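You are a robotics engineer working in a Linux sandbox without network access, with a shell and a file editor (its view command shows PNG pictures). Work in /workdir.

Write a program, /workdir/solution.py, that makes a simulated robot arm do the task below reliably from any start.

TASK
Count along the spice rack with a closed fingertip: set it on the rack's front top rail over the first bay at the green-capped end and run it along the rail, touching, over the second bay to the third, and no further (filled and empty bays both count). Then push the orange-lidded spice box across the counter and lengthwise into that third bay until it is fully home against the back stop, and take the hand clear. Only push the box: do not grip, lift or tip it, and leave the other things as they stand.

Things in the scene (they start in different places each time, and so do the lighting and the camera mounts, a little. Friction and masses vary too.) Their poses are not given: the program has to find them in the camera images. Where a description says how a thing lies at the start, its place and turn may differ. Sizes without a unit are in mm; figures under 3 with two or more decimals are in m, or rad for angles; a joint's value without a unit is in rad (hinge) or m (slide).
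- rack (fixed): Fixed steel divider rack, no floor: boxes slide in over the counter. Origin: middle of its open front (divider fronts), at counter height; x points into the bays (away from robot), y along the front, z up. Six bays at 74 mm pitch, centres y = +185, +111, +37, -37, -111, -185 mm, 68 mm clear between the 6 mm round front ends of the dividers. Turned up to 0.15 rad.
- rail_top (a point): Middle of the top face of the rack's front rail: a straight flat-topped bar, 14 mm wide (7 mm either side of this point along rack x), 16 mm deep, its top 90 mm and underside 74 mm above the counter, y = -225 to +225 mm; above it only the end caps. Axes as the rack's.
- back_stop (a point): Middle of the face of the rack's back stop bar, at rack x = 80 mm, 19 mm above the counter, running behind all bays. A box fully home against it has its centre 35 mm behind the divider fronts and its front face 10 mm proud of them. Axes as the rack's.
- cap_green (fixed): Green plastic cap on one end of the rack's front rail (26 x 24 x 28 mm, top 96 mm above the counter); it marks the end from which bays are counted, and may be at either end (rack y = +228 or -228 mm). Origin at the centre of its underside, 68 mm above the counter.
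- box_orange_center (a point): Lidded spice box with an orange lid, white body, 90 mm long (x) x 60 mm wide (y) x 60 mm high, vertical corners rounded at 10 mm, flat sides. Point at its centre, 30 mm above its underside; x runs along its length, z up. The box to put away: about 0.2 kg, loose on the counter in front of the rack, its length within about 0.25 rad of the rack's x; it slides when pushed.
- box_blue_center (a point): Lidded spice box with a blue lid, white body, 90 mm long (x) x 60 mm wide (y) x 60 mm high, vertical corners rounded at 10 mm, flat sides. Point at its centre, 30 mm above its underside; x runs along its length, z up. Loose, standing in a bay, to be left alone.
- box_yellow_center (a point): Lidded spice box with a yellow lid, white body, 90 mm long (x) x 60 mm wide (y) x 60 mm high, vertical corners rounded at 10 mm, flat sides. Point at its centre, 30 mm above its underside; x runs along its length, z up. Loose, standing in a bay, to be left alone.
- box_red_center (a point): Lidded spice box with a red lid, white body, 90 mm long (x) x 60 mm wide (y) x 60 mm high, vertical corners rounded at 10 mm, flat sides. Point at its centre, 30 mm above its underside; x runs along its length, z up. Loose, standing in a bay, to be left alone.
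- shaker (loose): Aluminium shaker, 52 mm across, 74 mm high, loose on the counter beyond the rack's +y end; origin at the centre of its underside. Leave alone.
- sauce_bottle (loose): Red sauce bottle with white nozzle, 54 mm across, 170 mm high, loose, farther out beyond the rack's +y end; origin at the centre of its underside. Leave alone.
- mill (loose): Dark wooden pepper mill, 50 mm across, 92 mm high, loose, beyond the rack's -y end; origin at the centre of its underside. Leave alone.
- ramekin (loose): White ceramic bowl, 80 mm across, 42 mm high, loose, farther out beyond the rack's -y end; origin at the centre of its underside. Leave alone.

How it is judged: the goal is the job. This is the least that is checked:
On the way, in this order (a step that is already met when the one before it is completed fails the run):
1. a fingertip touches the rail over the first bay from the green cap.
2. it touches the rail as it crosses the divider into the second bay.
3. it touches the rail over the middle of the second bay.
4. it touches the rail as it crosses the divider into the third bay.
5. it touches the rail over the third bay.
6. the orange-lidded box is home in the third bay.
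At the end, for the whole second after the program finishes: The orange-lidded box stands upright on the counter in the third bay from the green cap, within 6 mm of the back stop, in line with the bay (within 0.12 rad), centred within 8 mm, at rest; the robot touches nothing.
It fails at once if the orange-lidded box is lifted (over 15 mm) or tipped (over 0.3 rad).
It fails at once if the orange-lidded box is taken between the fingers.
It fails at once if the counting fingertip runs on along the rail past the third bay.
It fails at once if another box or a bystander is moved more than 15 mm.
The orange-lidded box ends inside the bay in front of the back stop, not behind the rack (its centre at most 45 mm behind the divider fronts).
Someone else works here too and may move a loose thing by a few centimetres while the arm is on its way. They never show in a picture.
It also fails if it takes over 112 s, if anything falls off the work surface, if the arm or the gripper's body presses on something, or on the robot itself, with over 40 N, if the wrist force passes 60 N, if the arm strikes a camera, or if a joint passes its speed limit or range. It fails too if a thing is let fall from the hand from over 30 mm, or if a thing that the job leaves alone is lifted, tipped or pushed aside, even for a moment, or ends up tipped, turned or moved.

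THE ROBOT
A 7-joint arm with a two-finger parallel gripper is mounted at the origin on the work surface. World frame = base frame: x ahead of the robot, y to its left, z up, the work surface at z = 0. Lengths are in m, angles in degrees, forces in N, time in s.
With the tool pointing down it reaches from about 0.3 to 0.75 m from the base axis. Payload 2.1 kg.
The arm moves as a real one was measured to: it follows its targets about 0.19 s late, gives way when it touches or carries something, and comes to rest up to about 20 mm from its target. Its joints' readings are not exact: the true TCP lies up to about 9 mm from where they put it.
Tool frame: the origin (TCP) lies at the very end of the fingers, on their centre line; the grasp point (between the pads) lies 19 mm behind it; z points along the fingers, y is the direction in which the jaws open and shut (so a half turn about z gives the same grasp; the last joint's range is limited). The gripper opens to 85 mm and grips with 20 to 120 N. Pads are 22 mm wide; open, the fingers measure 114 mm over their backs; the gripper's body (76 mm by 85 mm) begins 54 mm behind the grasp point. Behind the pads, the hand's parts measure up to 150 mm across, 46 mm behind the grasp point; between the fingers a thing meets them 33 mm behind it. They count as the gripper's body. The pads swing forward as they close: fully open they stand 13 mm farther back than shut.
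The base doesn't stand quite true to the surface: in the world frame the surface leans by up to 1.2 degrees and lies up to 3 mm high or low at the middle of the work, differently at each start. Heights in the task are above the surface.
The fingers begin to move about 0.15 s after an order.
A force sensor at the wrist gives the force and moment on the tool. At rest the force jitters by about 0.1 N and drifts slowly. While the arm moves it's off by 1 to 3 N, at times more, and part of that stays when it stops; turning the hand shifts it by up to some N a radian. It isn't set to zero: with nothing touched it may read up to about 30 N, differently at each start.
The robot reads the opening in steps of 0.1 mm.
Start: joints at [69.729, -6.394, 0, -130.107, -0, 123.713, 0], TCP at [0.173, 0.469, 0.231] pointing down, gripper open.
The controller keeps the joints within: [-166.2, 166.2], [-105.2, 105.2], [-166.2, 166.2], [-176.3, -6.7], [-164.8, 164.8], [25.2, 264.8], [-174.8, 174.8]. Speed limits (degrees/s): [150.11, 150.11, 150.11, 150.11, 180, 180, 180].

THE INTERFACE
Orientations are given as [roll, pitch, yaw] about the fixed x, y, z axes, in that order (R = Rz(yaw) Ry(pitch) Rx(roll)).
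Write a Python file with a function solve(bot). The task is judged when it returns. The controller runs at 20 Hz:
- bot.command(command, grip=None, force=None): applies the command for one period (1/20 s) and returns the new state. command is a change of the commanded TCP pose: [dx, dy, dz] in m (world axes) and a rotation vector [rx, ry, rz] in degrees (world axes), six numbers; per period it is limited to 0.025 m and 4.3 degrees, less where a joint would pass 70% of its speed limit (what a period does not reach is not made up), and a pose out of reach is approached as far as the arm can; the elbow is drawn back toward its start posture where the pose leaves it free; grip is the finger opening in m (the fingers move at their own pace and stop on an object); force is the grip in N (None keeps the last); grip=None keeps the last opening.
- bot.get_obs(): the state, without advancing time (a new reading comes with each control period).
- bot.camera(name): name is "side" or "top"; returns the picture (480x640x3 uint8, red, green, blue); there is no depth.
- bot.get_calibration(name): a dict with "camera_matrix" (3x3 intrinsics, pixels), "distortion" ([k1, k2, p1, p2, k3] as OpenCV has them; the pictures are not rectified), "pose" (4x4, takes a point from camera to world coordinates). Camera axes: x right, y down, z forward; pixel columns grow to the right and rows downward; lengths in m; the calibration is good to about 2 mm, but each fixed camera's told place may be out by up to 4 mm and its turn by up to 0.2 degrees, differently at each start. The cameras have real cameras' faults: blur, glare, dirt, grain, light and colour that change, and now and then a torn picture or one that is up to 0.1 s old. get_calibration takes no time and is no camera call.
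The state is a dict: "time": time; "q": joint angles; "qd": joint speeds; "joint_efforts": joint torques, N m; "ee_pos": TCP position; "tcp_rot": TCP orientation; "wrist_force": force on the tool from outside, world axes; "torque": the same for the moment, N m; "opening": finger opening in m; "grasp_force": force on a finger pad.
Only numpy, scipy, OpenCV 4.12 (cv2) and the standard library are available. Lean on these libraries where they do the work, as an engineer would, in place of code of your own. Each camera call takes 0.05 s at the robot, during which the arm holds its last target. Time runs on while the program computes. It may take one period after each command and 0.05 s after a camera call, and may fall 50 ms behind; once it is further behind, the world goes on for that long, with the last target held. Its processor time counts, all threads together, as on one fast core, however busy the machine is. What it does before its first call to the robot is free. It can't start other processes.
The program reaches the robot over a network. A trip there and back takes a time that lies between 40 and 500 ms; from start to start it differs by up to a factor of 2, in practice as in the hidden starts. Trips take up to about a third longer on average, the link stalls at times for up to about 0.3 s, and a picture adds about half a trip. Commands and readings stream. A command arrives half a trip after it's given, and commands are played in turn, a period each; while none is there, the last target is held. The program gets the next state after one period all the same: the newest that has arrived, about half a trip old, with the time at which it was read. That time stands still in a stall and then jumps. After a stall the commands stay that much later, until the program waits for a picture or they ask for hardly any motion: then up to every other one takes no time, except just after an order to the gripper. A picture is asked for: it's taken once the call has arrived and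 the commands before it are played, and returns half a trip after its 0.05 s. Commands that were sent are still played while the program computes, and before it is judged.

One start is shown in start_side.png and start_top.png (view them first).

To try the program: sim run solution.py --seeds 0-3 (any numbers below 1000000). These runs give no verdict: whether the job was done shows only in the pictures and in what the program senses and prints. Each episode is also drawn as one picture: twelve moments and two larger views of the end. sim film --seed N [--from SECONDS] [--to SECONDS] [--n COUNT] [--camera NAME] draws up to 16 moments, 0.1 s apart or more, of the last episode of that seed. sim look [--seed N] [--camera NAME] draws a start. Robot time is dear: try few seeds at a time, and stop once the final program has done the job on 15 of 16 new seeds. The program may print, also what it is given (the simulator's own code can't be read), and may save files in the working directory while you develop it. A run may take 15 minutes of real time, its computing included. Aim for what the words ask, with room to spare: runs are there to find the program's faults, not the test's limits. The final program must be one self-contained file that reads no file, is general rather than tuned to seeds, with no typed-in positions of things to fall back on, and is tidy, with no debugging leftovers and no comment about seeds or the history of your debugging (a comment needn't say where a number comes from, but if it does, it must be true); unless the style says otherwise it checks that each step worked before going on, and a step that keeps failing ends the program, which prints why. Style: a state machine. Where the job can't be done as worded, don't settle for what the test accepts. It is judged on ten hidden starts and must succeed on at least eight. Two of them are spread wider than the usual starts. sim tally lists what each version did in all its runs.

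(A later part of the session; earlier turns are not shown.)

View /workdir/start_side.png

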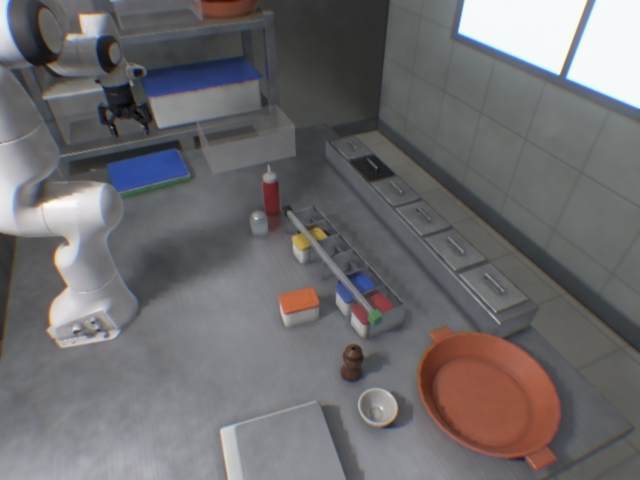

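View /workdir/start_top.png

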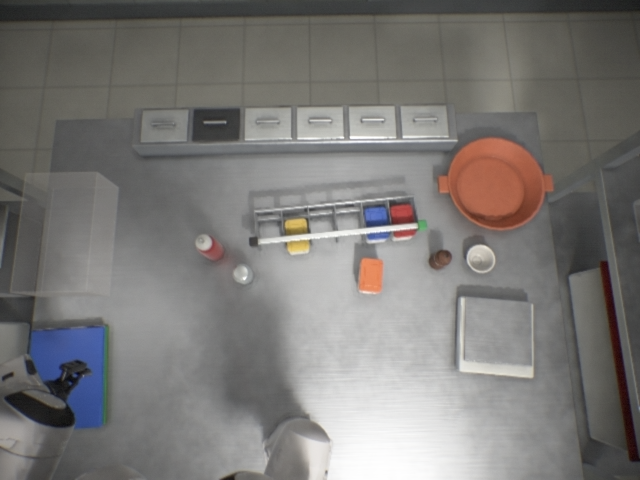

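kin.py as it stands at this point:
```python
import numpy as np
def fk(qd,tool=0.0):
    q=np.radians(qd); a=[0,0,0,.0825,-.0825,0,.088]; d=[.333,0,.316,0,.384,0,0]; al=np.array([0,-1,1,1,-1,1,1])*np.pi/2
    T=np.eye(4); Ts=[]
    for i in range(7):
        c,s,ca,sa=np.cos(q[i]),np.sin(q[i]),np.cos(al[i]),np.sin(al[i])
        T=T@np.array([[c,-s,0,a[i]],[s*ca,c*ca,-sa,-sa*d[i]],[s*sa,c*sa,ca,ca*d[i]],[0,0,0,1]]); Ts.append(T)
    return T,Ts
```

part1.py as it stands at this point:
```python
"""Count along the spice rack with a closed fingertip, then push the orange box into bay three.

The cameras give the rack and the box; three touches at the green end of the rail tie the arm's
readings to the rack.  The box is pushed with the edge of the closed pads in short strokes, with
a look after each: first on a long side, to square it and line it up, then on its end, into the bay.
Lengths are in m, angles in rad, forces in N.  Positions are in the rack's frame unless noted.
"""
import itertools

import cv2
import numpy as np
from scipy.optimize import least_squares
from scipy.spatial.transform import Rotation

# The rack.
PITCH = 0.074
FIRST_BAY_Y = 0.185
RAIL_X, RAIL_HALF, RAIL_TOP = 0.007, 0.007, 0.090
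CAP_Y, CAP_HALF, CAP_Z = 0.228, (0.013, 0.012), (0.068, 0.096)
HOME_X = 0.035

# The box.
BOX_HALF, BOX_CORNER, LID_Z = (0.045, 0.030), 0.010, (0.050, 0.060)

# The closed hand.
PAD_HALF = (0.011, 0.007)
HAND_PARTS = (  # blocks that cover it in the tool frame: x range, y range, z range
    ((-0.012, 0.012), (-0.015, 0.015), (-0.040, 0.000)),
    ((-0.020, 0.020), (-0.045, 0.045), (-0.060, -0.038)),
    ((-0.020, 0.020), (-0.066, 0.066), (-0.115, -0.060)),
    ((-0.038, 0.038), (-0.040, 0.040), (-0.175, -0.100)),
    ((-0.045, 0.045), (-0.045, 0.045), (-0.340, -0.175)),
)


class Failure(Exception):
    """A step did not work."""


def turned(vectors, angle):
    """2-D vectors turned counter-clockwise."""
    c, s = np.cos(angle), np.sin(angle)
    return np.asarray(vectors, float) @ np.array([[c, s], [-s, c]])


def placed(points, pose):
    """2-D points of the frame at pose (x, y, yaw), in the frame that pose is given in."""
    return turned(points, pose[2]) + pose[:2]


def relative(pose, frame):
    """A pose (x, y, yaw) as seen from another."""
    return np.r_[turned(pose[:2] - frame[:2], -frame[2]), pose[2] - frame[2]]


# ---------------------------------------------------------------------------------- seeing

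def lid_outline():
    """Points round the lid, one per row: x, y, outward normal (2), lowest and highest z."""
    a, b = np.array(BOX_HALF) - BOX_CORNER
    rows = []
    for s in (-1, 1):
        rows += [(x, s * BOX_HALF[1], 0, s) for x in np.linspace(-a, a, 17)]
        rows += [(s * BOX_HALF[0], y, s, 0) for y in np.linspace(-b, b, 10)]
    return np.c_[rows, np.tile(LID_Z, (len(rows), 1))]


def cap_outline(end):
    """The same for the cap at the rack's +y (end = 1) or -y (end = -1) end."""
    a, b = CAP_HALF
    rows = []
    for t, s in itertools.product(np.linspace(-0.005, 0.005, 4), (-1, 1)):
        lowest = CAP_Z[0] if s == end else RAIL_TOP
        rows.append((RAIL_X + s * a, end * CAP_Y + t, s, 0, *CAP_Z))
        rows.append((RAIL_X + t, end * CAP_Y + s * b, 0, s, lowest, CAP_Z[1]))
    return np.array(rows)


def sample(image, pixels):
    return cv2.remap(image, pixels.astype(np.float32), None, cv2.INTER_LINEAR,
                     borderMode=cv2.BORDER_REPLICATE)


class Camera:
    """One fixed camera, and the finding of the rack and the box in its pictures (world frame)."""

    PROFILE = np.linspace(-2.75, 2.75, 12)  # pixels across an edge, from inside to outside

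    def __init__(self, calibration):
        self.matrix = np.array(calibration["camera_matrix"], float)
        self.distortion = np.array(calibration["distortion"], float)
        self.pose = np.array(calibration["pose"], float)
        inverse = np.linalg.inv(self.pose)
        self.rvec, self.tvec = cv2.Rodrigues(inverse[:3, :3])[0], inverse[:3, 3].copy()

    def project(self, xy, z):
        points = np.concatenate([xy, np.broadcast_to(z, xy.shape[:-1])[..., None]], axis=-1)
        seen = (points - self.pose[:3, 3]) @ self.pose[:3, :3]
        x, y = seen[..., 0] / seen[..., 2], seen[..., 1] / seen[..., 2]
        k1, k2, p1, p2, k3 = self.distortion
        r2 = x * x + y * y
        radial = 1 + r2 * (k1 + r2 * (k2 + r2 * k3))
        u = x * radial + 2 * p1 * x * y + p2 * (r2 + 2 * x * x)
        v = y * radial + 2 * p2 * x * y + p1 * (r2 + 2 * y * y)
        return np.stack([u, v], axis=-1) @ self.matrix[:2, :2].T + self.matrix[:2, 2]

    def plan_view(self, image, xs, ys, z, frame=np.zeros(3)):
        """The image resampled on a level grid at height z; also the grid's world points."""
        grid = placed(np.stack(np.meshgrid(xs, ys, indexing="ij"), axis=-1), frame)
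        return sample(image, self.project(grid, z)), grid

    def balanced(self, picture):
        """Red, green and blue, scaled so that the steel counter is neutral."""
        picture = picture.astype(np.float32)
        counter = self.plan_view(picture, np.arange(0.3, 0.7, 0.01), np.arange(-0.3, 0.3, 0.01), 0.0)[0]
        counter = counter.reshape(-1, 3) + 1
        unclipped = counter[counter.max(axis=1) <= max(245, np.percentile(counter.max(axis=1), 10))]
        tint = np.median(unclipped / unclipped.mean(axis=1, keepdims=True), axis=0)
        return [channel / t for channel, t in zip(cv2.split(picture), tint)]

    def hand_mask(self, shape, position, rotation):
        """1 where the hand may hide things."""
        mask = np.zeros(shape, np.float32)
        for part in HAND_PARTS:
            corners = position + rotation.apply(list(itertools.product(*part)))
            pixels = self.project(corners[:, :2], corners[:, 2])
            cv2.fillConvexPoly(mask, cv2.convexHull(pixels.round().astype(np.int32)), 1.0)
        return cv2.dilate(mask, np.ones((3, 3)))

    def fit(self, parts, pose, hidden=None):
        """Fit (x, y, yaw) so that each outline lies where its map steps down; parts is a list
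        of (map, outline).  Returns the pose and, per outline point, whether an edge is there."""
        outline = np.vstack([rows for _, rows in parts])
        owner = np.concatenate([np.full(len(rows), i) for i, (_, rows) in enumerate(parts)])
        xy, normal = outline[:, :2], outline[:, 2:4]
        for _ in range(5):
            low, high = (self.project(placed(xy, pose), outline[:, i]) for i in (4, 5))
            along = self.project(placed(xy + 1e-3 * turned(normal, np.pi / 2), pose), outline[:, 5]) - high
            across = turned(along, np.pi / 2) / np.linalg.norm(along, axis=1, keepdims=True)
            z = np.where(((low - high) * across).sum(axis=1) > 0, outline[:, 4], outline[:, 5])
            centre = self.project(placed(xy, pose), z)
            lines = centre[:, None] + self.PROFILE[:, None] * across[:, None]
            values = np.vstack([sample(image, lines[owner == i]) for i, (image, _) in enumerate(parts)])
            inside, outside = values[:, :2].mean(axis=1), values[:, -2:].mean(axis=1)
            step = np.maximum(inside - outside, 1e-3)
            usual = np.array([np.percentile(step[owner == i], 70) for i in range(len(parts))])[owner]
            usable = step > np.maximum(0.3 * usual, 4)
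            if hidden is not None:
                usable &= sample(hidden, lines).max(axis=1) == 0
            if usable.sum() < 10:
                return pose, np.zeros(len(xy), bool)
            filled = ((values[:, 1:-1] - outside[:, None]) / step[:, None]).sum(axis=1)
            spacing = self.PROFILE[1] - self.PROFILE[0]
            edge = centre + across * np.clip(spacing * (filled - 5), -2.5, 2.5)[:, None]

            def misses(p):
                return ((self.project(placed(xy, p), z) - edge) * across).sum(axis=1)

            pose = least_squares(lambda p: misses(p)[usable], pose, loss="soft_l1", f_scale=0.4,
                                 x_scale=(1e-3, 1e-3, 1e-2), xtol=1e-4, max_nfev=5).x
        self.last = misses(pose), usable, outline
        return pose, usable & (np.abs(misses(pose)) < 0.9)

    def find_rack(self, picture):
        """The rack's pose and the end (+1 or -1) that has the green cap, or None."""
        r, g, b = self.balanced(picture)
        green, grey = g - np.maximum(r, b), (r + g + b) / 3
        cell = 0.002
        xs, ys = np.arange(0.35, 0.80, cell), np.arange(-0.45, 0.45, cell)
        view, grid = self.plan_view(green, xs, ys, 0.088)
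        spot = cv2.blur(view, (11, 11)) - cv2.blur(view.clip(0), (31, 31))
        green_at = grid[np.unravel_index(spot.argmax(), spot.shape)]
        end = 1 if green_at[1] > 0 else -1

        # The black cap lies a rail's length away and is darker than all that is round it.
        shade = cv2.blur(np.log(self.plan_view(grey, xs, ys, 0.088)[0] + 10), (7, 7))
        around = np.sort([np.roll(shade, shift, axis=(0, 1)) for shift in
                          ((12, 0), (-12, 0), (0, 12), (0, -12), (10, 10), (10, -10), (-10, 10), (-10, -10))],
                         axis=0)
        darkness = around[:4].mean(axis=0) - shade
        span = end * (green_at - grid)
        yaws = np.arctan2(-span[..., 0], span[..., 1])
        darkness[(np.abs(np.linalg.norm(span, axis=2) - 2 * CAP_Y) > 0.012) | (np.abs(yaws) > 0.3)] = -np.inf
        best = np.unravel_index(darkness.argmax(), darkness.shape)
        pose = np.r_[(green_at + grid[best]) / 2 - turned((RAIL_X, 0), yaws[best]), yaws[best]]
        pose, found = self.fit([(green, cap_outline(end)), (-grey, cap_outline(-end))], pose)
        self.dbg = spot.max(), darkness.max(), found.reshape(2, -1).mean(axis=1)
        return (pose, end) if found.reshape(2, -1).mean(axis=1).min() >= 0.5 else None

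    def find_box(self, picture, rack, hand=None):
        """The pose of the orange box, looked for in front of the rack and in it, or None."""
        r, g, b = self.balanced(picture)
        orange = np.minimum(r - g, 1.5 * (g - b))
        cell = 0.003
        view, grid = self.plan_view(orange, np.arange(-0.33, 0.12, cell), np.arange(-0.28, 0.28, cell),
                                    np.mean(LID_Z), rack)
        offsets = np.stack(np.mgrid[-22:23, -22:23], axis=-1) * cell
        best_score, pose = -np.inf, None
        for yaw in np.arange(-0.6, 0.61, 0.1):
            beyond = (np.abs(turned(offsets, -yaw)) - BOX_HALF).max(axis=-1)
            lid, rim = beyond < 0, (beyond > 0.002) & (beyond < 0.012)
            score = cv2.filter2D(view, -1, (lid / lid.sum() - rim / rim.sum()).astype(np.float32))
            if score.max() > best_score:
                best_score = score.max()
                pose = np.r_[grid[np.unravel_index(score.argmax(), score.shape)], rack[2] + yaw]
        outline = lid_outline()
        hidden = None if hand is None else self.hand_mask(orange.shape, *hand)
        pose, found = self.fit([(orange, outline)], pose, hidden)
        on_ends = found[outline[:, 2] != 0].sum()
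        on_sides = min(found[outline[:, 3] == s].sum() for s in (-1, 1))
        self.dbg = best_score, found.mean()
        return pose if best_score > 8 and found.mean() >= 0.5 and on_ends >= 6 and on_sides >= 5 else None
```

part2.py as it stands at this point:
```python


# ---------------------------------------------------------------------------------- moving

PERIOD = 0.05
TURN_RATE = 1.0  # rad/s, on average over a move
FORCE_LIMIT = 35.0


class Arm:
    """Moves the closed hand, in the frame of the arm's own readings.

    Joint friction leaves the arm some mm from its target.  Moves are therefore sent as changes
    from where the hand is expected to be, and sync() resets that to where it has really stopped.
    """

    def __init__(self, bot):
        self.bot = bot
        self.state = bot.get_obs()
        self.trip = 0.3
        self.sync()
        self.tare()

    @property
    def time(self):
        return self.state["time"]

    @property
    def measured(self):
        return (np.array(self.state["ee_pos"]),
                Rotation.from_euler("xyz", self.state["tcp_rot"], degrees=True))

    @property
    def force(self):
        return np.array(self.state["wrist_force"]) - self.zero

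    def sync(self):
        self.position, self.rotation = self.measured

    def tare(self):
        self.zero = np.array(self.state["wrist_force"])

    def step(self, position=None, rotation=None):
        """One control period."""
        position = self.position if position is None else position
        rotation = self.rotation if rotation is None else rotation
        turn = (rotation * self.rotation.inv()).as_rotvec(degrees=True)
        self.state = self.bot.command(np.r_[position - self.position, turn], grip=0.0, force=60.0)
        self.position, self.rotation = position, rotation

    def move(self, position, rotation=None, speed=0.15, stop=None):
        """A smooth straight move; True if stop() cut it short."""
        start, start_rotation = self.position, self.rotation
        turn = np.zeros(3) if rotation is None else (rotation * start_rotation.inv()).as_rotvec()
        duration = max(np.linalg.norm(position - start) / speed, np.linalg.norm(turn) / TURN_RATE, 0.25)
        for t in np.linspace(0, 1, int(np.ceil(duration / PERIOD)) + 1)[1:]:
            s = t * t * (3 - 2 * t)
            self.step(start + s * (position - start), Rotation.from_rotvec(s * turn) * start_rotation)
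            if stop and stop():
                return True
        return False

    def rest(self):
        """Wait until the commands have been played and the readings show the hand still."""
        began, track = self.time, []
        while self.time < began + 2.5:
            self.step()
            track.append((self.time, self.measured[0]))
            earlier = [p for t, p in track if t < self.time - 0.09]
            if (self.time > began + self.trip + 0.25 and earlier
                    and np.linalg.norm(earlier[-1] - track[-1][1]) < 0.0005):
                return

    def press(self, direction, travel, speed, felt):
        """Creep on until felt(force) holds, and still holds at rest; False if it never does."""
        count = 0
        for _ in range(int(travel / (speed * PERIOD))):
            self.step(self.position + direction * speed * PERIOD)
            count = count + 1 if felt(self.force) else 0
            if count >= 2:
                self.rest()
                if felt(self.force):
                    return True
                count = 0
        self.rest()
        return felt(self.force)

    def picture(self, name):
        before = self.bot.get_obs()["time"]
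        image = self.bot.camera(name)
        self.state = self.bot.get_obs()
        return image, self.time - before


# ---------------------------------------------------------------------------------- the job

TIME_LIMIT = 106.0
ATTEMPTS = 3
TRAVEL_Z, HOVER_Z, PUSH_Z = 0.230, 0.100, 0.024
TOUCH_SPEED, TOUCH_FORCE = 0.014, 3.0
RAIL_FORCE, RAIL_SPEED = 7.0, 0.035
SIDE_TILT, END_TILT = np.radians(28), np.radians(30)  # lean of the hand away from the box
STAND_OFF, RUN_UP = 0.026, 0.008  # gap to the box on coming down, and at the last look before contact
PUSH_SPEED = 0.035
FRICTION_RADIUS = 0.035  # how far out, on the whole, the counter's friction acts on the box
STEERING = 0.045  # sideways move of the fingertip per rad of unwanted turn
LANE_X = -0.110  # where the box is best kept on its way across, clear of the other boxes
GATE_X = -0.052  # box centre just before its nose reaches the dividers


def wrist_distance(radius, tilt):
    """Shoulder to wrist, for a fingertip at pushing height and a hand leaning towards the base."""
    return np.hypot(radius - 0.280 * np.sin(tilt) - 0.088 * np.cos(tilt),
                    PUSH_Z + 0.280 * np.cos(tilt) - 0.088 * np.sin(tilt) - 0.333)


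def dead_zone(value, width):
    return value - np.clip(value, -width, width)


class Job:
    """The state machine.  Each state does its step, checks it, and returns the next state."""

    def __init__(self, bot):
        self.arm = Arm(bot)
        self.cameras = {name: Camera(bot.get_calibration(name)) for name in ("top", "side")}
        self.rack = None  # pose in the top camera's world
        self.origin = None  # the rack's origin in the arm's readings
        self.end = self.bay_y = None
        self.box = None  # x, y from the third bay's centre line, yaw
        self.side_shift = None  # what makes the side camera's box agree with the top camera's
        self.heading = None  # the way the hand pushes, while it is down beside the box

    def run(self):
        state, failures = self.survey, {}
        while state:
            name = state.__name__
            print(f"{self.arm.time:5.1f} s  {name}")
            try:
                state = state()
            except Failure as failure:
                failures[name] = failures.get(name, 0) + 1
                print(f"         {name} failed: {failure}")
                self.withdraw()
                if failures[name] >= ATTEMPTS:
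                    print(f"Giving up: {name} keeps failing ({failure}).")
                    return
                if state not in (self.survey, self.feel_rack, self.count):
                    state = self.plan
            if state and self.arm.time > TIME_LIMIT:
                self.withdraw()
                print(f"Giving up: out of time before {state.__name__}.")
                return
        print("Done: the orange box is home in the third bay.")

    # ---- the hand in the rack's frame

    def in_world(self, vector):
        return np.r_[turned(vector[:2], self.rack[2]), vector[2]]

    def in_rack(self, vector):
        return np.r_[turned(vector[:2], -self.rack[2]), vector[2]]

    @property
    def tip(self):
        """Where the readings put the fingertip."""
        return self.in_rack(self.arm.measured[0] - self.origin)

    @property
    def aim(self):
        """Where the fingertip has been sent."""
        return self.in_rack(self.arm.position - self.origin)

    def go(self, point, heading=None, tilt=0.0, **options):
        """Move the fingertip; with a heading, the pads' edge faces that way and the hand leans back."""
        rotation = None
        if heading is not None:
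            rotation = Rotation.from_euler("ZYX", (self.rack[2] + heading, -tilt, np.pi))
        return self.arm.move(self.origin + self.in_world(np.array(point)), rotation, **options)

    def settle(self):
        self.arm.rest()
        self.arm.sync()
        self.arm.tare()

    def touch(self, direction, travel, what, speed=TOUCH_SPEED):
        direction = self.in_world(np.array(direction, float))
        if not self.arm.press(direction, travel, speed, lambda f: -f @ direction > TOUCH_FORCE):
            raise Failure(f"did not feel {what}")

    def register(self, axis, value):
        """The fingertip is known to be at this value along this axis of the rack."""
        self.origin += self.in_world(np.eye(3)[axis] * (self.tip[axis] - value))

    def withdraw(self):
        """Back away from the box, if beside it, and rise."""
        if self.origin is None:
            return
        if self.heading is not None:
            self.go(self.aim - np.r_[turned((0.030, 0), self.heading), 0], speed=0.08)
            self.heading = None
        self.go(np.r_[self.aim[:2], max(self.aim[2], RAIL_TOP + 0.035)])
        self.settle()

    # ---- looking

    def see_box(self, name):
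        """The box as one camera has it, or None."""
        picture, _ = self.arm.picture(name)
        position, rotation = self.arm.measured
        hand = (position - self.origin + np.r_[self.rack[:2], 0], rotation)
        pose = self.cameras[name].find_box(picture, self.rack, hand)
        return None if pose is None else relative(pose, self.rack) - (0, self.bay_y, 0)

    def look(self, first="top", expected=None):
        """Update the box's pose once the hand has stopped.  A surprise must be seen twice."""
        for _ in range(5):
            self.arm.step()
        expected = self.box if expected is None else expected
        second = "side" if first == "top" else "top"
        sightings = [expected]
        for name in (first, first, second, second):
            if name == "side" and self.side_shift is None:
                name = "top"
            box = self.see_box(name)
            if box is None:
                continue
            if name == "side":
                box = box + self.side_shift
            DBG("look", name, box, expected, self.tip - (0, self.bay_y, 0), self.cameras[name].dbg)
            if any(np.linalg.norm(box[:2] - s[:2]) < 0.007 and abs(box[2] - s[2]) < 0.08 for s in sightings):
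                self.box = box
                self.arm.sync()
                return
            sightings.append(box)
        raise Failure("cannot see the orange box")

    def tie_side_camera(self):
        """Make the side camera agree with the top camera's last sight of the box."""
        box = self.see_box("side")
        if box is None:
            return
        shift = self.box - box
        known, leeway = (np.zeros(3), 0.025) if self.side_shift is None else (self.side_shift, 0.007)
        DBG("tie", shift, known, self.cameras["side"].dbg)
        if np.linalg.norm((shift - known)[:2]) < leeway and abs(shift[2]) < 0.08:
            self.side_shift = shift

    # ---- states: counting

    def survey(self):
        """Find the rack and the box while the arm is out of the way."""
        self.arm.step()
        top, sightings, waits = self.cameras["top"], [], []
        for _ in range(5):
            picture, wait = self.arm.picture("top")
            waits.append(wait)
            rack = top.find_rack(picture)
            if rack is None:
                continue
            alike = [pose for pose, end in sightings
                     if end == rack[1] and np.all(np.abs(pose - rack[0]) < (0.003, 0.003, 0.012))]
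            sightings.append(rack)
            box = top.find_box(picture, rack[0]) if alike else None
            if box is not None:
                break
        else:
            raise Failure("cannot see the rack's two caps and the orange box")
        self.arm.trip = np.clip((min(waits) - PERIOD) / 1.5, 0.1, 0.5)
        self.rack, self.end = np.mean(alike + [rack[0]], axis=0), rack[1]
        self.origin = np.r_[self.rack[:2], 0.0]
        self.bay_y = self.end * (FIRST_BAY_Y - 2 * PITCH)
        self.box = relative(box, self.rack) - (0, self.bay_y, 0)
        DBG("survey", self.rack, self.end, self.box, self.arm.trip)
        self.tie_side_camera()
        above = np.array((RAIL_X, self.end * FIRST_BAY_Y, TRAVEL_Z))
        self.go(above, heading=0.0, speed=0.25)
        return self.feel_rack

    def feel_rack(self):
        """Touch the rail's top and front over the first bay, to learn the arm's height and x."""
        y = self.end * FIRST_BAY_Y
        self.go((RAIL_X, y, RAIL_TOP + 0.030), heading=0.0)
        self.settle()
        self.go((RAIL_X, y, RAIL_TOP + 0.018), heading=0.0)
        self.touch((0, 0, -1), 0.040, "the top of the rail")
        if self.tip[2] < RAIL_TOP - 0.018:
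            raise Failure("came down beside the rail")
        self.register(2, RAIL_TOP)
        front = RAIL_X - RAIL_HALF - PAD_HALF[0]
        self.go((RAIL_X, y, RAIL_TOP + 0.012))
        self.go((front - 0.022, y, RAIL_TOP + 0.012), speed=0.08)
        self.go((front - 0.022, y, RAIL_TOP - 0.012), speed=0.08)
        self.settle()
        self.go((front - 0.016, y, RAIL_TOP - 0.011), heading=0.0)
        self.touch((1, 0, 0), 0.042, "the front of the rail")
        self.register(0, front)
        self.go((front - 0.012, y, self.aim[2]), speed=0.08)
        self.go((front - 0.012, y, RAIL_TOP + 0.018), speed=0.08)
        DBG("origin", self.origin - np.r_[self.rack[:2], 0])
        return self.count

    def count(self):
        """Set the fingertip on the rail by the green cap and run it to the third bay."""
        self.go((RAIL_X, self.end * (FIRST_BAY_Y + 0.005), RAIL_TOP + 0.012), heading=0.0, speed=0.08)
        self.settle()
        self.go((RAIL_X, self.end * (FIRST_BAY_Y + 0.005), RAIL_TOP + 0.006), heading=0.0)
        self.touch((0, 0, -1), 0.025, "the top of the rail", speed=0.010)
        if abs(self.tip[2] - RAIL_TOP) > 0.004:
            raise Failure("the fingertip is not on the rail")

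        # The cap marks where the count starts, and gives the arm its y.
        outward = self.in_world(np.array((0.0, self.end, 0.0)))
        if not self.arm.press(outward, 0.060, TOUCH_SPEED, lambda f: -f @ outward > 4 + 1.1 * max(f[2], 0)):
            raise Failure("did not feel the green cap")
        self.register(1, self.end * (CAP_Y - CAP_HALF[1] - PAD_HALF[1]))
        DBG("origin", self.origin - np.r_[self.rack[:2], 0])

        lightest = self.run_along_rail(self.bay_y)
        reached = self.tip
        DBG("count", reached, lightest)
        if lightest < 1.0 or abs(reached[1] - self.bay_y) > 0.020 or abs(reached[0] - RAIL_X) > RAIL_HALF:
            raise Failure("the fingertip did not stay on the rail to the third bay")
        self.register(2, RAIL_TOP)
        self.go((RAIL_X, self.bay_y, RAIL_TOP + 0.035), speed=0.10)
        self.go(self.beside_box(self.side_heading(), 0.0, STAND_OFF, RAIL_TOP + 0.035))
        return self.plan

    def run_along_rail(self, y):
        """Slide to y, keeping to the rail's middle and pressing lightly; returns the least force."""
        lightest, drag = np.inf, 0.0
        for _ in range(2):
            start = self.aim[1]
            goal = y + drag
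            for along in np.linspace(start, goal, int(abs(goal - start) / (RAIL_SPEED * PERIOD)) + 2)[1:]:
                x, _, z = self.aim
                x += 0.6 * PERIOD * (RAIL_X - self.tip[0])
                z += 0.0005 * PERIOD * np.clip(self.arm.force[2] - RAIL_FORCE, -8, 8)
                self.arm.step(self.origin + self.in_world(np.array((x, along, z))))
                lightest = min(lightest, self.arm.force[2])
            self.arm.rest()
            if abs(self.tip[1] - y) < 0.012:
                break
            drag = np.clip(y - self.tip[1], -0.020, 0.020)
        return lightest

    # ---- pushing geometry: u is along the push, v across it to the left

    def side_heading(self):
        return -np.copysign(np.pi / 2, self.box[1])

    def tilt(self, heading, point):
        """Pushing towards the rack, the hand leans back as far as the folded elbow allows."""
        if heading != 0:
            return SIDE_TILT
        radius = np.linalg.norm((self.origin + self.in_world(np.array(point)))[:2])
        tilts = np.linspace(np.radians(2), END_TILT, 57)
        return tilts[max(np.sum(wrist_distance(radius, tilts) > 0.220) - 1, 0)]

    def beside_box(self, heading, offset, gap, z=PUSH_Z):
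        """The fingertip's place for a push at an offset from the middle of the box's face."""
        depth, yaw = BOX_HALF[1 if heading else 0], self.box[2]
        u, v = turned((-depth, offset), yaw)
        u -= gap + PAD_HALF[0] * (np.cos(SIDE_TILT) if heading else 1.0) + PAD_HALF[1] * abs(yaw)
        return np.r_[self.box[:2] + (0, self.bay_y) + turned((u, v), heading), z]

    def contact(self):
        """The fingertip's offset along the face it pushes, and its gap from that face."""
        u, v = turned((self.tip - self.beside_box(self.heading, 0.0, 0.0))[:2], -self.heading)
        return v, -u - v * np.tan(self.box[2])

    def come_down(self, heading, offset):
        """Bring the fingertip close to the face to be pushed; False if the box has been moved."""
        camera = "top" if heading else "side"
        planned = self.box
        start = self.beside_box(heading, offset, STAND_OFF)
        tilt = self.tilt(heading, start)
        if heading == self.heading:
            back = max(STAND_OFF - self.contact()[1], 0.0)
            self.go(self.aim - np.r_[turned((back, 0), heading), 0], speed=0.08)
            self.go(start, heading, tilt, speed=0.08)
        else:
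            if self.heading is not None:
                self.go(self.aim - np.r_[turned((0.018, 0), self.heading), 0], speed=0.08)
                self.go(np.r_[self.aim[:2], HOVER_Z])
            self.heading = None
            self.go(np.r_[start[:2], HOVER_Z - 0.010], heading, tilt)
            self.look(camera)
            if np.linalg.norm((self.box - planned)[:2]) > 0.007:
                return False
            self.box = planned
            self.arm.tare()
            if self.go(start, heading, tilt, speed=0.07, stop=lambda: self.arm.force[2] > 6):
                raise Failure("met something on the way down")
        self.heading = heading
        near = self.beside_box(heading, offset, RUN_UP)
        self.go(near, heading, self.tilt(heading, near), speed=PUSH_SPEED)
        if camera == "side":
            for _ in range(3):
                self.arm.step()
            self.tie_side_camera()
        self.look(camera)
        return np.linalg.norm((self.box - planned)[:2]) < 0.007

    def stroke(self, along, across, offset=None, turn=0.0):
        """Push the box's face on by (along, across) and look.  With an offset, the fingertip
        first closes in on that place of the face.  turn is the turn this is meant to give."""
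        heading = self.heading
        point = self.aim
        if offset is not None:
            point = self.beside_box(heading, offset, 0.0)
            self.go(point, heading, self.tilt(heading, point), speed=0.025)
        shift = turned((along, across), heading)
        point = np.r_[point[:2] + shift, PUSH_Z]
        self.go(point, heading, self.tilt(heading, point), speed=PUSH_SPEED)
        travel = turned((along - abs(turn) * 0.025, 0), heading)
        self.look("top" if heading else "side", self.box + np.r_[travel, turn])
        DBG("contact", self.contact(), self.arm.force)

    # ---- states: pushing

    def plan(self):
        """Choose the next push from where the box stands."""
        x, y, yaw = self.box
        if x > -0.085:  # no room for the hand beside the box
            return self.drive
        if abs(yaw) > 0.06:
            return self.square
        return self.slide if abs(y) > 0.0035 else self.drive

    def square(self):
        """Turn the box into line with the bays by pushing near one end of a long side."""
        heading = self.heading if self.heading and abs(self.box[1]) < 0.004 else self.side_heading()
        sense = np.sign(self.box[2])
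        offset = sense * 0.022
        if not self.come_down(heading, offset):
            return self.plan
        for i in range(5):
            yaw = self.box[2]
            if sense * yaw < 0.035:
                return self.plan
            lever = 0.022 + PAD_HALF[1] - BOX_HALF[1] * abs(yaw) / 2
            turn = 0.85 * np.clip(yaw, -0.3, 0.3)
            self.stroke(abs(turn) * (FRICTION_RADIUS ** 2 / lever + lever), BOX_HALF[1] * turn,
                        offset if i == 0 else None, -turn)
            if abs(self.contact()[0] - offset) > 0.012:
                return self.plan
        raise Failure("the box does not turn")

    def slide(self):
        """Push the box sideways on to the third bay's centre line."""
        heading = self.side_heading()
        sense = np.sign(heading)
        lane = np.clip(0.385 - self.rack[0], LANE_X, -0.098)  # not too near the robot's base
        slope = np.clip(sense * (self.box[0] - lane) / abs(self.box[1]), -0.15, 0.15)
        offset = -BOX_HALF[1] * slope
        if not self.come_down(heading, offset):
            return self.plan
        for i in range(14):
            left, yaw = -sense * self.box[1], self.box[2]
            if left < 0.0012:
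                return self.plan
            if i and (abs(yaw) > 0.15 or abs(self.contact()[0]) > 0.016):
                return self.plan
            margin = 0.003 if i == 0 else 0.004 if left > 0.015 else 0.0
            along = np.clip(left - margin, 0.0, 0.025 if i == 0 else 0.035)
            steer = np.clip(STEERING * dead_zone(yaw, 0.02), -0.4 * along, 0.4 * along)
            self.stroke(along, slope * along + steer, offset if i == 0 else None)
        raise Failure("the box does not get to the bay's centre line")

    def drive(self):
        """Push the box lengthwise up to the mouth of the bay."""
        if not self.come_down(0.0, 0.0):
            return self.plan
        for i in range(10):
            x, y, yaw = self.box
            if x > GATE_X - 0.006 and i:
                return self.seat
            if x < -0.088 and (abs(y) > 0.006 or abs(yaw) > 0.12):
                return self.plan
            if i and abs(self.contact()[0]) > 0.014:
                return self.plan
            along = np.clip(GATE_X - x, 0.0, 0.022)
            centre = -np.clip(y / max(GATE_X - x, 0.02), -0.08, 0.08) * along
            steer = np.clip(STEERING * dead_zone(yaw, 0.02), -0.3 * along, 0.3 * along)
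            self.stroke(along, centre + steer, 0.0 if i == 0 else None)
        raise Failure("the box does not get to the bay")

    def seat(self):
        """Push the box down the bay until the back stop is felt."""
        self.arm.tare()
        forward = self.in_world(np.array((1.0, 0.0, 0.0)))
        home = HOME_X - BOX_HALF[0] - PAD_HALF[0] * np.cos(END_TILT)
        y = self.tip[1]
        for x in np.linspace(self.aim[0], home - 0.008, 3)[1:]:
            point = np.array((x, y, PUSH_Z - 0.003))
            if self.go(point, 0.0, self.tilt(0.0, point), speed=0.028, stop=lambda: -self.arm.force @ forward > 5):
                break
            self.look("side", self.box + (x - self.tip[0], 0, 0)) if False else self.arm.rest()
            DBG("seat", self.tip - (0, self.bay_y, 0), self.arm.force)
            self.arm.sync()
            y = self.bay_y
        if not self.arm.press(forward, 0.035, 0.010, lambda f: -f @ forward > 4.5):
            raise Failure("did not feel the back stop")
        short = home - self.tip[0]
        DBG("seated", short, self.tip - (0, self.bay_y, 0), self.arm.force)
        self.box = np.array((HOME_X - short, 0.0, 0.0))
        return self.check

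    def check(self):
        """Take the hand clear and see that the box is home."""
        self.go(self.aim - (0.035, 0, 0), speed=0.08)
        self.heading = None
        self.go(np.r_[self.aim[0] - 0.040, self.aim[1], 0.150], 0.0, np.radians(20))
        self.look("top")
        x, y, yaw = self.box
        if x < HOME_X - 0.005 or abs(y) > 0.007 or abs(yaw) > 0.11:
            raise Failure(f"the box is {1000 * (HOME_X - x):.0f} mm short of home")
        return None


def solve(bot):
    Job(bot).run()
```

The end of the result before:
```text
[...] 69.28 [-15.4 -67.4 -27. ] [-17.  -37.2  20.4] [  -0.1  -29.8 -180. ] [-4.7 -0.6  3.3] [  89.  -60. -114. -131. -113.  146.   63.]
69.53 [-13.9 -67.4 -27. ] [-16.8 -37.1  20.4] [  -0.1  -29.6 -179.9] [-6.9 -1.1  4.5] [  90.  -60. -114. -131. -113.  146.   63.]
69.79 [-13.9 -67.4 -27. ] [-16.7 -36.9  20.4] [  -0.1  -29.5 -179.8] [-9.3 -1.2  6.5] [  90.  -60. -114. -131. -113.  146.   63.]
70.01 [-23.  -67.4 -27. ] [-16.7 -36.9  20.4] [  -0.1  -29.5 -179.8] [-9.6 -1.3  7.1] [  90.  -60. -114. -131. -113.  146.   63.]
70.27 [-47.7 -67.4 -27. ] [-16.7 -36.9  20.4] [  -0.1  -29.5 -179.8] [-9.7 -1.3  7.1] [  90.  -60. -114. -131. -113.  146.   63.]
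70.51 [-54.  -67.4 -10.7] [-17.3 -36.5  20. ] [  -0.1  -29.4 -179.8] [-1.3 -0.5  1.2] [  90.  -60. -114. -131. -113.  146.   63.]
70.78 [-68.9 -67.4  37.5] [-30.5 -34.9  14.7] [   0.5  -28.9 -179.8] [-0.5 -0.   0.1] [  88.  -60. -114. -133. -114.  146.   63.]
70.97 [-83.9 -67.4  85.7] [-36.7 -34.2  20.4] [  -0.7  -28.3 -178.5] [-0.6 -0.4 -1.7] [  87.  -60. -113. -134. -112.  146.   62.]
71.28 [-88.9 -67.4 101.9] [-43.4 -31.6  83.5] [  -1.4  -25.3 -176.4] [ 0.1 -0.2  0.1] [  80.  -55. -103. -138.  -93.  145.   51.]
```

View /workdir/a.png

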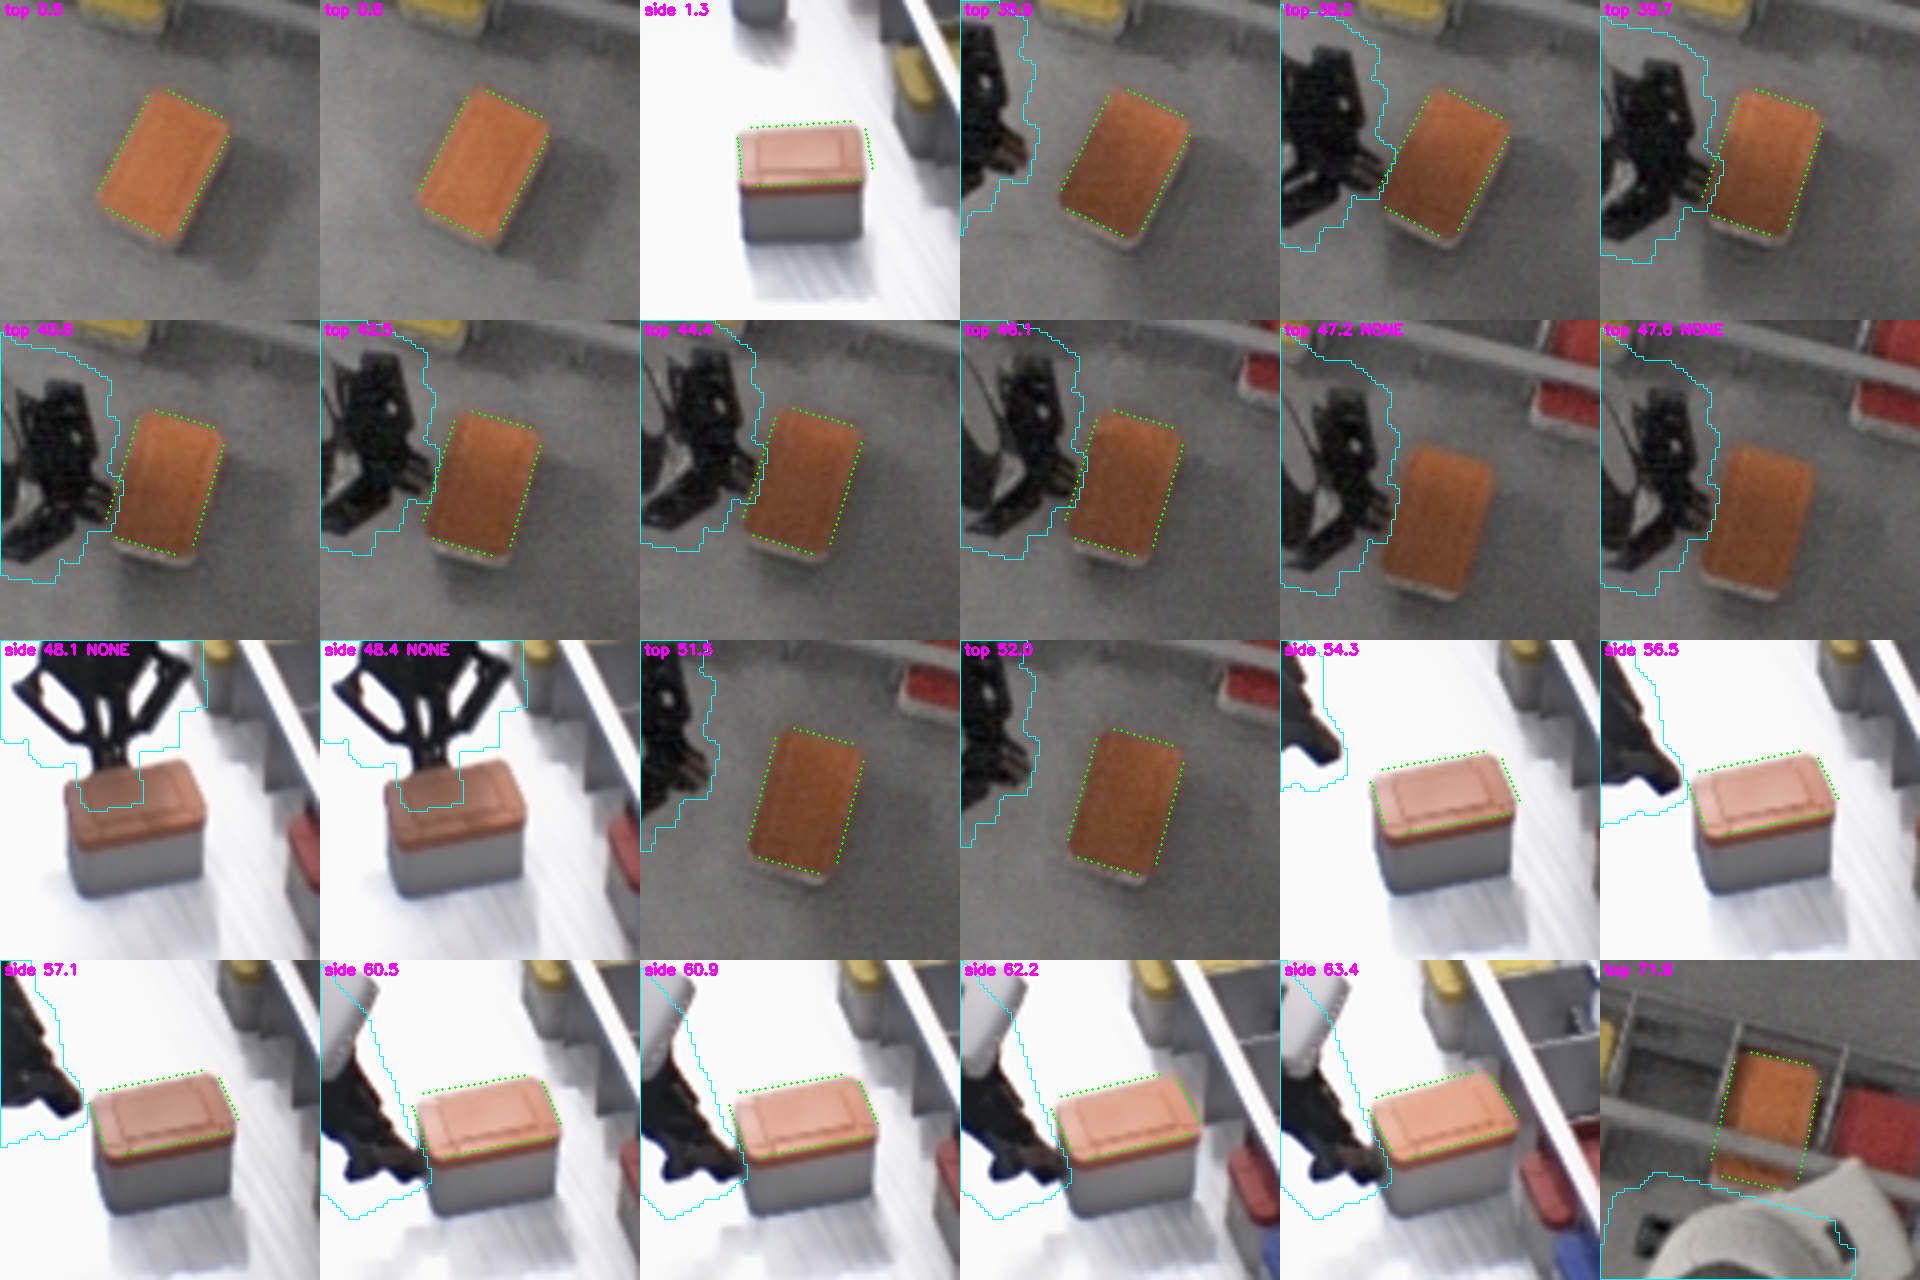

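```bash
cd /workdir; python3 -c "
import numpy as np
from kin import *
from scipy.optimize import fsolve
for z in (.024,.09):
  print('z',z)
  for r in (.28,.30,.33,.36,.39,.42,.45,.48,.52,.56,.6):
    row=[]
    for t in (-5,0,5,10,15,20):
        def f(v):
            T,_=fk([0,v[0],0,v[1],0,v[0]-v[1]+t,0]); p=T[:3,3]+.2804*T[:3,2]; return p[0]-r,p[2]-z
        v=fsolve(f,[10,-140]); row.append('%4.0f %4.0f %4.0f'%(v[0],v[1],v[0]-v[1]+t))
    print(r,' | '.join(row))
"
```

```text
z 0.024
0.28   -9 -173  159 |  -11 -177  167 |  -11 -181  175 |  -10 -185  184 |   -7 -188  195 |   -0 -189  209
0.3   -6 -170  159 |   -8 -174  166 |   -8 -178  174 |   -8 -181  184 |   -5 -184  194 |    0 -186  207
0.33   -2 -164  157 |   -4 -169  165 |   -4 -173  173 |   -4 -176  182 |   -2 -179  192 |    2 -182  204
0.36    2 -159  156 |    0 -163  163 |   -1 -167  172 |   -1 -171  180 |    1 -174  190 |    4 -177  201
0.39    5 -154  154 |    4 -158  162 |    3 -162  170 |    3 -166  179 |    4 -169  188 |    6 -172  198
0.42    9 -148  152 |    7 -153  160 |    6 -157  168 |    6 -161  176 |    7 -164  186 |    8 -167  195
0.45   13 -142  150 |   11 -147  158 |    9 -151  166 |    9 -155  174 |    9 -159  183 |   11 -162  193
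0.48   16 -137  148 |   14 -141  155 |   13 -146  164 |   12 -150  172 |   12 -153  181 |   13 -157  190
0.52   21 -128  144 |   19 -133  152 |   17 -138  160 |   16 -142  169 |   16 -146  177 |   17 -149  186
0.56   26 -120  141 |   24 -125  149 |   22 -130  157 |   21 -135  165 |   20 -139  174 |   21 -142  183
0.6   31 -111  137 |   29 -116  145 |   27 -122  153 |   25 -126  162 |   25 -131  170 |   25 -134  179
z 0.09
0.28  -26 -172  142 |  -30 -177  147 |  -34 -181  153 |  -38 -186  158 |  -41 -190  164 |  -43 -194  171
0.3  -21 -169  143 |  -25 -174  148 |  -29 -178  154 |  -32 -182  161 |  -34 -186  168 |  -34 -190  176
0.33  -16 -164  143 |  -19 -168  149 |  -22 -173  156 |  -24 -177  163 |  -25 -181  171 |  -25 -185  179
0.36  -11 -159  143 |  -14 -163  150 |  -16 -168  156 |  -18 -172  164 |  -19 -176  172 |  -19 -179  181
0.39   -6 -153  142 |   -9 -158  149 |  -11 -162  156 |  -13 -166  164 |  -13 -171  172 |  -13 -174  181
0.42   -1 -148  141 |   -4 -152  148 |   -6 -157  156 |   -8 -161  163 |   -9 -165  172 |   -8 -169  180
0.45    3 -142  140 |    0 -147  147 |   -2 -151  155 |   -3 -156  162 |   -4 -160  171 |   -4 -164  179
0.48    7 -136  138 |    5 -141  146 |    2 -146  153 |    1 -150  161 |   -0 -154  169 |   -0 -158  178
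0.52   13 -128  136 |   10 -133  143 |    8 -138  151 |    6 -143  159 |    5 -147  167 |    5 -151  176
0.56   18 -119  133 |   16 -125  141 |   13 -130  149 |   12 -135  157 |   10 -139  165 |   10 -143  173
0.6   24 -110  129 |   21 -116  137 |   19 -122  146 |   17 -127  154 |   16 -131  162 |   15 -136  171
```

```bash
cd /workdir; python3 - <<'E'
import re
s=open('part1.py').read()
a=s.index('HAND_PARTS = ('); b=s.index('class Failure')
s=s[:a]+'''HAND_PARTS = (  # blocks that cover it above the pads, in the tool frame: x, y and z range
    ((-0.016, 0.016), (-0.045, 0.045), (-0.062, -0.040)),
    ((-0.020, 0.020), (-0.064, 0.064), (-0.110, -0.062)),
    ((-0.034, 0.034), (-0.036, 0.036), (-0.175, -0.100)),
    ((-0.042, 0.042), (-0.042, 0.042), (-0.340, -0.175)),
)


'''+s[b:]
s=s.replace('''        return cv2.dilate(mask, np.ones((3, 3)))
''','''        return mask
''')
s=s.replace('''            usable = step > np.maximum(0.3 * usual, 4)
            if hidden is not None:
                usable &= sample(hidden, lines).max(axis=1) == 0
''','''            usable = step > np.maximum(0.3 * usual, 4)
            if hidden is not None:
                usable &= sample(hidden, lines[:, :8]).max(axis=1) < 0.5
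''')
s=s.replace('''on_sides = min(found''','''on_a_side = max(found''').replace("found.mean() >= 0.5 and on_ends >= 6 and on_sides >= 5","found.mean() >= 0.45 and on_ends >= 6 and on_a_side >= 12")
s=s.replace('''        inverse = np.linalg.inv(self.pose)
        self.rvec, self.tvec = cv2.Rodrigues(inverse[:3, :3])[0], inverse[:3, 3].copy()
''','')
open('part1.py','w').write(s)

s=open('part2.py').read()
a=s.index('def wrist_distance'); b=s.index('def dead_zone'); s=s[:a]+s[b:]
s=s.replace('''SIDE_TILT, END_TILT = np.radians(28), np.radians(30)  # lean of the hand away from the box''','''SIDE_TILT = np.radians(28)  # lean away from the box in side pushes; lets the top camera see it''')
s=s.replace("0.230, 0.100, 0.024","0.230, 0.100, 0.026")
a=s.index('    def tilt('); b=s.index('    def beside_box')
s=s[:a]+'''    def tilt(self, heading, point):
        """Pushing towards the rack, the hand leans back only as far as keeps joint 6 some ten
        degrees short of its singularity."""
        if heading:
            return SIDE_TILT
        radius = np.linalg.norm((self.origin + self.in_world(np.array(point)))[:2])
        return np.radians(np.interp(radius, (0.30, 0.56), (1.0, 11.5)))

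'''+s[b:]
a=s.index('    def run_along_rail'); b=s.index('    # ---- pushing geometry')
s=s[:a]+'''    def run_along_rail(self):
        """Slide to the third bay along the rail's middle, pressing lightly; returns the least force."""
        lightest = np.inf
        coasting = RAIL_SPEED * (self.arm.trip + 0.25)
        while (self.end * (self.tip[1] - self.bay_y) > coasting
               and self.end * (self.aim[1] - self.bay_y) > -0.026):
            velocity = (0.6 * (RAIL_X - self.tip[0]), -self.end * RAIL_SPEED,
                        0.0005 * np.clip(self.arm.force[2] - RAIL_FORCE, -8, 8))
            self.arm.step(self.arm.position + PERIOD * self.in_world(np.array(velocity)))
            lightest = min(lightest, self.arm.force[2])
        self.arm.rest()
        return min(lightest, self.arm.force[2])

'''+s[b:]
s=s.replace("self.run_along_rail(self.bay_y)","self.run_along_rail()")
s=s.replace("press(outward, 0.060, TOUCH_SPEED,","press(outward, 0.070, 0.022,")
s=s.replace("front - 0.012","front - 0.016")
a=s.index('    def seat('); b=s.index('def solve')
s=s[:a]+'''    def seat(self):
        """Push the box down the bay until the back stop is felt."""
        self.arm.tare()
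        forward = self.in_world(np.array((1.0, 0.0, 0.0)))
        home = HOME_X - BOX_HALF[0] - PAD_HALF[0]
        y = self.tip[1] - np.clip(self.box[1], -0.004, 0.004)
        for x in np.linspace(self.aim[0], home - 0.008, 3)[1:]:
            point = np.array((x, y, PUSH_Z))
            if self.go(point, 0.0, self.tilt(0.0, point), speed=0.028,
                       stop=lambda: -self.arm.force @ forward > 5):
                break
            self.arm.rest()
            DBG("seat", self.tip - (0, self.bay_y, 0), self.arm.force)
            self.arm.sync()
        if not self.arm.press(forward, 0.035, 0.010, lambda f: -f @ forward > 4.5):
            raise Failure("did not feel the back stop")
        short = home - self.tip[0]
        DBG("seated", short, self.tip - (0, self.bay_y, 0), self.arm.force)
        self.box = np.array((HOME_X - short, 0.0, 0.0))
        return self.check

    def check(self):
        """Take the hand clear and see that the box is home."""
        self.go(self.aim + (-0.040, 0, 0.005), speed=0.08)
        self.heading = None
        self.go((-0.130, self.bay_y, 0.150), 0.0, np.radians(10))
        self.look("top")
        x, y, yaw = self.box
        if x < HOME_X - 0.005 or abs(y) > 0.007 or abs(yaw) > 0.11:
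            raise Failure(f"the box is {1000 * (HOME_X - x):.0f} mm short of home")
        return None


'''+s[b:]
open('part2.py','w').write(s)
E
cat part1.py part2.py devtail.py > dev.py; sim run dev.py --seeds 11; sim run dev.py --seeds 8
```

```text
seed 11: ran (77.74 s, 0.23 s of it while the program computed)
  peaks (forces smoothed over 0.04 s; joint_speed as a share of its limit): {'wrist_N': 20.41, 'joint_speed': 0.71}
  printed:
      0.0 s  survey
       0.9 survey [487.7 83.7 -140.3] 1 [-112.6 40.4 -181.0] 200.0
       1.4 tie [-4.4 0.2 -4.2] [0.0 0.0 0.0] [44.02N 1.00N]
      3.0 s  feel_rack
       14.2 origin [11.5 -1.6 -3.7]
     14.2 s  count
       21.1 origin [11.2 -4.0 -3.7]
       28.7 count [7.2 32.1 90.4] 5.09N
     30.3 s  plan
     30.3 s  square
       32.8 look top [-111.2 41.4 -173.8] [-112.6 40.4 -181.0] [-124.1 107.0 89.2] [50.88N 1.00N]
       35.1 look top [-110.7 42.3 -171.1] [-112.6 40.4 -181.0] [-129.0 94.5 27.2] [44.33N 1.00N]
       36.5 look top [-112.7 39.6 -129.5] [-110.7 35.4 -25.7] [-133.1 78.2 23.5] [37.42N 1.00N]
       36.9 look top [-112.6 37.4 -100.2] [-110.7 35.4 -25.7] [-133.1 78.2 23.5] [53.37N 1.00N]
       36.9 contact [-23.5 -1.8] [96.3 54.9 -163.2]
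       37.9 look top [-113.4 35.1 -68.6] [-112.6 33.4 -15.0] [-135.6 72.2 25.9] [49.07N 1.00N]
       37.9 contact [-24.3 -4.6] [-183.6 231.6 -255.9]
       38.9 look top [-112.2 31.0 10.7] [-113.4 32.3 -10.3] [-137.3 68.1 26.1] [54.45N 1.00N]
       38.9 contact [-24.8 -2.4] [229.1 353.7 -126.4]
     38.9 s  plan
     38.9 s  slide
       40.9 look top [-111.9 30.8 26.1] [-112.2 31.0 10.7] [-115.9 79.8 27.9] [51.95N 1.00N]
       42.8 look top [-114.1 8.9 -19.7] [-111.9 5.8 26.1] [-114.4 45.4 24.4] [51.68N 1.00N]
       42.8 contact [-0.9 -3.4] [77.0 224.2 -234.5]
       43.8 look top [-111.6 2.1 4.8] [-114.1 0.0 -19.7] [-113.6 36.5 26.0] [23.63N 0.76N]
       43.8 contact [-1.8 -5.4] [-335.5 391.3 -165.1]
       45.8 look side [-111.9 -4.0 -16.2] [-111.6 0.0 4.8] [-113.5 34.9 26.0] [51.25N 1.00N]
       45.8 contact [-2.1 -1.0] [-102.9 427.2 -389.1]
     45.8 s  plan
     45.8 s  slide
       50.6 look top [-111.3 -3.7 -5.8] [-111.9 -4.0 -16.2] [-114.8 -52.3 100.5] [42.17N 0.85N]
       53.0 look top [-111.3 -4.4 0.6] [-111.9 -4.0 -16.2] [-118.5 -49.1 23.2] [31.61N 1.00N]
       54.4 look top [-111.0 -3.1 -13.1] [-111.3 -3.0 0.6] [-113.3 -42.1 26.6] [44.45N 1.00N]
       54.4 contact [1.9 -0.7] [-92.0 118.1 -203.5]
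       55.4 look top [-111.3 -0.3 -12.0] [-111.0 0.0 -13.1] [-112.5 -38.6 27.7] [44.39N 1.00N]
       55.4 contact [0.9 -1.5] [-93.6 -407.4 -127.4]
     55.4 s  plan
     55.4 s  drive
       58.6 look side [-109.3 0.4 -8.5] [-111.3 -0.3 -12.0] [-201.5 -32.0 100.9] [49.28N 1.00N]
       61.0 tie [-4.9 2.9 -68.9] [-4.4 0.2 -4.2] [41.77N 0.85N]
       61.7 look side [-110.1 1.1 -27.0] [-111.3 -0.3 -12.0] [-181.1 -6.7 30.6] [46.68N 0.87N]
       63.9 look side [-85.9 3.3 -30.0] [-88.1 1.1 -27.0] [-145.1 -0.3 28.0] [48.30N 0.81N]
       63.9 contact [-4.9 2.9] [-0.70N -1.6 690.6]
       65.9 look side [-63.1 0.1 -1.4] [-63.9 3.3 -30.0] [-123.3 -2.5 26.0] [44.50N 0.89N]
       65.9 contact [-2.7 4.2] [-520.5 -178.3 687.8]
       66.9 look side [-53.1 -1.3 -16.7] [-52.0 0.1 -1.4] [-112.4 -2.6 26.0] [31.52N 0.85N]
       66.9 contact [-2.0 3.1] [-0.81N -106.5 617.8]
     66.9 s  seat
       69.1 seat [-71.1 -1.1 26.2] [-70.1 181.1 227.6]
       71.2 seat [-29.2 -1.6 26.1] [-161.4 220.0 434.0]
       73.9 seated 2.5 [-23.5 -1.2 26.4] [-6.92N -231.8 4.11N]
     73.9 s  check
       76.2 look top [37.6 1.2 -4.4] [32.5 0.0 0.0] [-121.5 3.4 147.5] [32.22N 611.1]
    Done: the orange box is home in the third bay.
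    key 40779
seed 11 drawn, picture: /workdir/pics/film_17_11.png
1 run
seed 8: ran (62.99 s, 0.21 s of it while the program computed)
  peaks (forces smoothed over 0.04 s; joint_speed as a share of its limit): {'wrist_N': 20.01, 'joint_speed': 0.69}
  printed:
      0.0 s  survey
       1.1 survey [527.4 -2.1 83.7] 1 [-109.7 -64.9 -25.4] 266.7
       1.7 tie [-1.5 3.3 -10.7] [0.0 0.0 0.0] [46.69N 1.00N]
      3.5 s  feel_rack
       14.4 origin [4.8 0.4 0.4]
     14.4 s  count
       21.8 origin [4.9 -1.2 0.4]
       29.3 count [6.4 31.3 90.0] 5.75N
     31.1 s  plan
     31.1 s  slide
       33.7 look top [-109.4 -64.9 -21.0] [-109.7 -64.9 -25.4] [-112.3 -132.7 88.6] [51.30N 0.80N]
       35.9 look top [-109.4 -64.5 -44.5] [-109.7 -64.9 -25.4] [-108.0 -112.0 28.9] [56.43N 1.00N]
       37.8 look top [-110.3 -42.5 25.1] [-109.4 -39.5 -44.5] [-108.4 -81.0 21.4] [37.65N 611.1]
       37.8 contact [-1.2 -1.4] [23.5 -324.0 -374.3]
       39.6 look top [-111.8 -9.1 58.0] [-110.3 -7.5 25.1] [-109.0 -47.3 26.7] [32.28N 537.0]
       39.6 contact [-1.0 -1.8] [355.0 -370.9 -500.2]
       40.8 look top [-113.1 -0.4 47.5] [-111.8 0.0 58.0] [-110.2 -38.0 26.6] [27.36N 500.0]
       40.8 contact [-1.5 -2.3] [562.5 -355.7 -318.5]
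     40.8 s  plan
     40.8 s  drive
       44.0 look side [-113.0 0.4 52.9] [-113.1 -0.4 47.5] [-190.6 5.0 92.7] [39.92N 1.00N]
       46.2 tie [0.4 2.9 -23.2] [-1.5 3.3 -10.7] [38.93N 0.78N]
       46.9 look side [-113.2 -0.2 47.8] [-113.1 -0.4 47.5] [-188.8 -7.4 29.0] [38.32N 0.78N]
       49.3 look side [-90.8 -1.9 66.7] [-91.2 -0.2 47.8] [-148.2 -3.6 25.3] [27.09N 685.2]
       49.3 contact [1.3 0.9] [-256.4 -462.8 538.2]
       50.8 look side [-69.0 -1.1 1.3] [-68.8 -1.9 66.7] [-126.5 -0.2 26.0] [38.65N 685.2]
       50.8 contact [0.9 1.5] [-329.3 -491.9 0.78N]
       52.1 look side [-53.6 -0.7 7.5] [-52.0 -1.1 1.3] [-109.4 0.5 26.2] [38.71N 666.7]
       52.1 contact [1.5 -0.2] [-167.5 -336.1 0.80N]
     52.1 s  seat
       54.3 seat [-69.6 1.6 26.0] [48.3 -80.2 -351.0]
       56.6 seat [-28.6 2.6 26.0] [-479.0 -141.5 17.8]
       59.1 seated -1.0 [-20.0 1.7 25.9] [-6.88N -1.13N 3.38N]
     59.1 s  check
       61.5 look top [35.2 1.5 -10.9] [36.0 0.0 0.0] [-118.8 -2.4 149.2] [34.67N 0.89N]
    Done: the orange box is home in the third bay.
    key 97473
seed 8 drawn, picture: /workdir/pics/film_18_8.png
1 run
```

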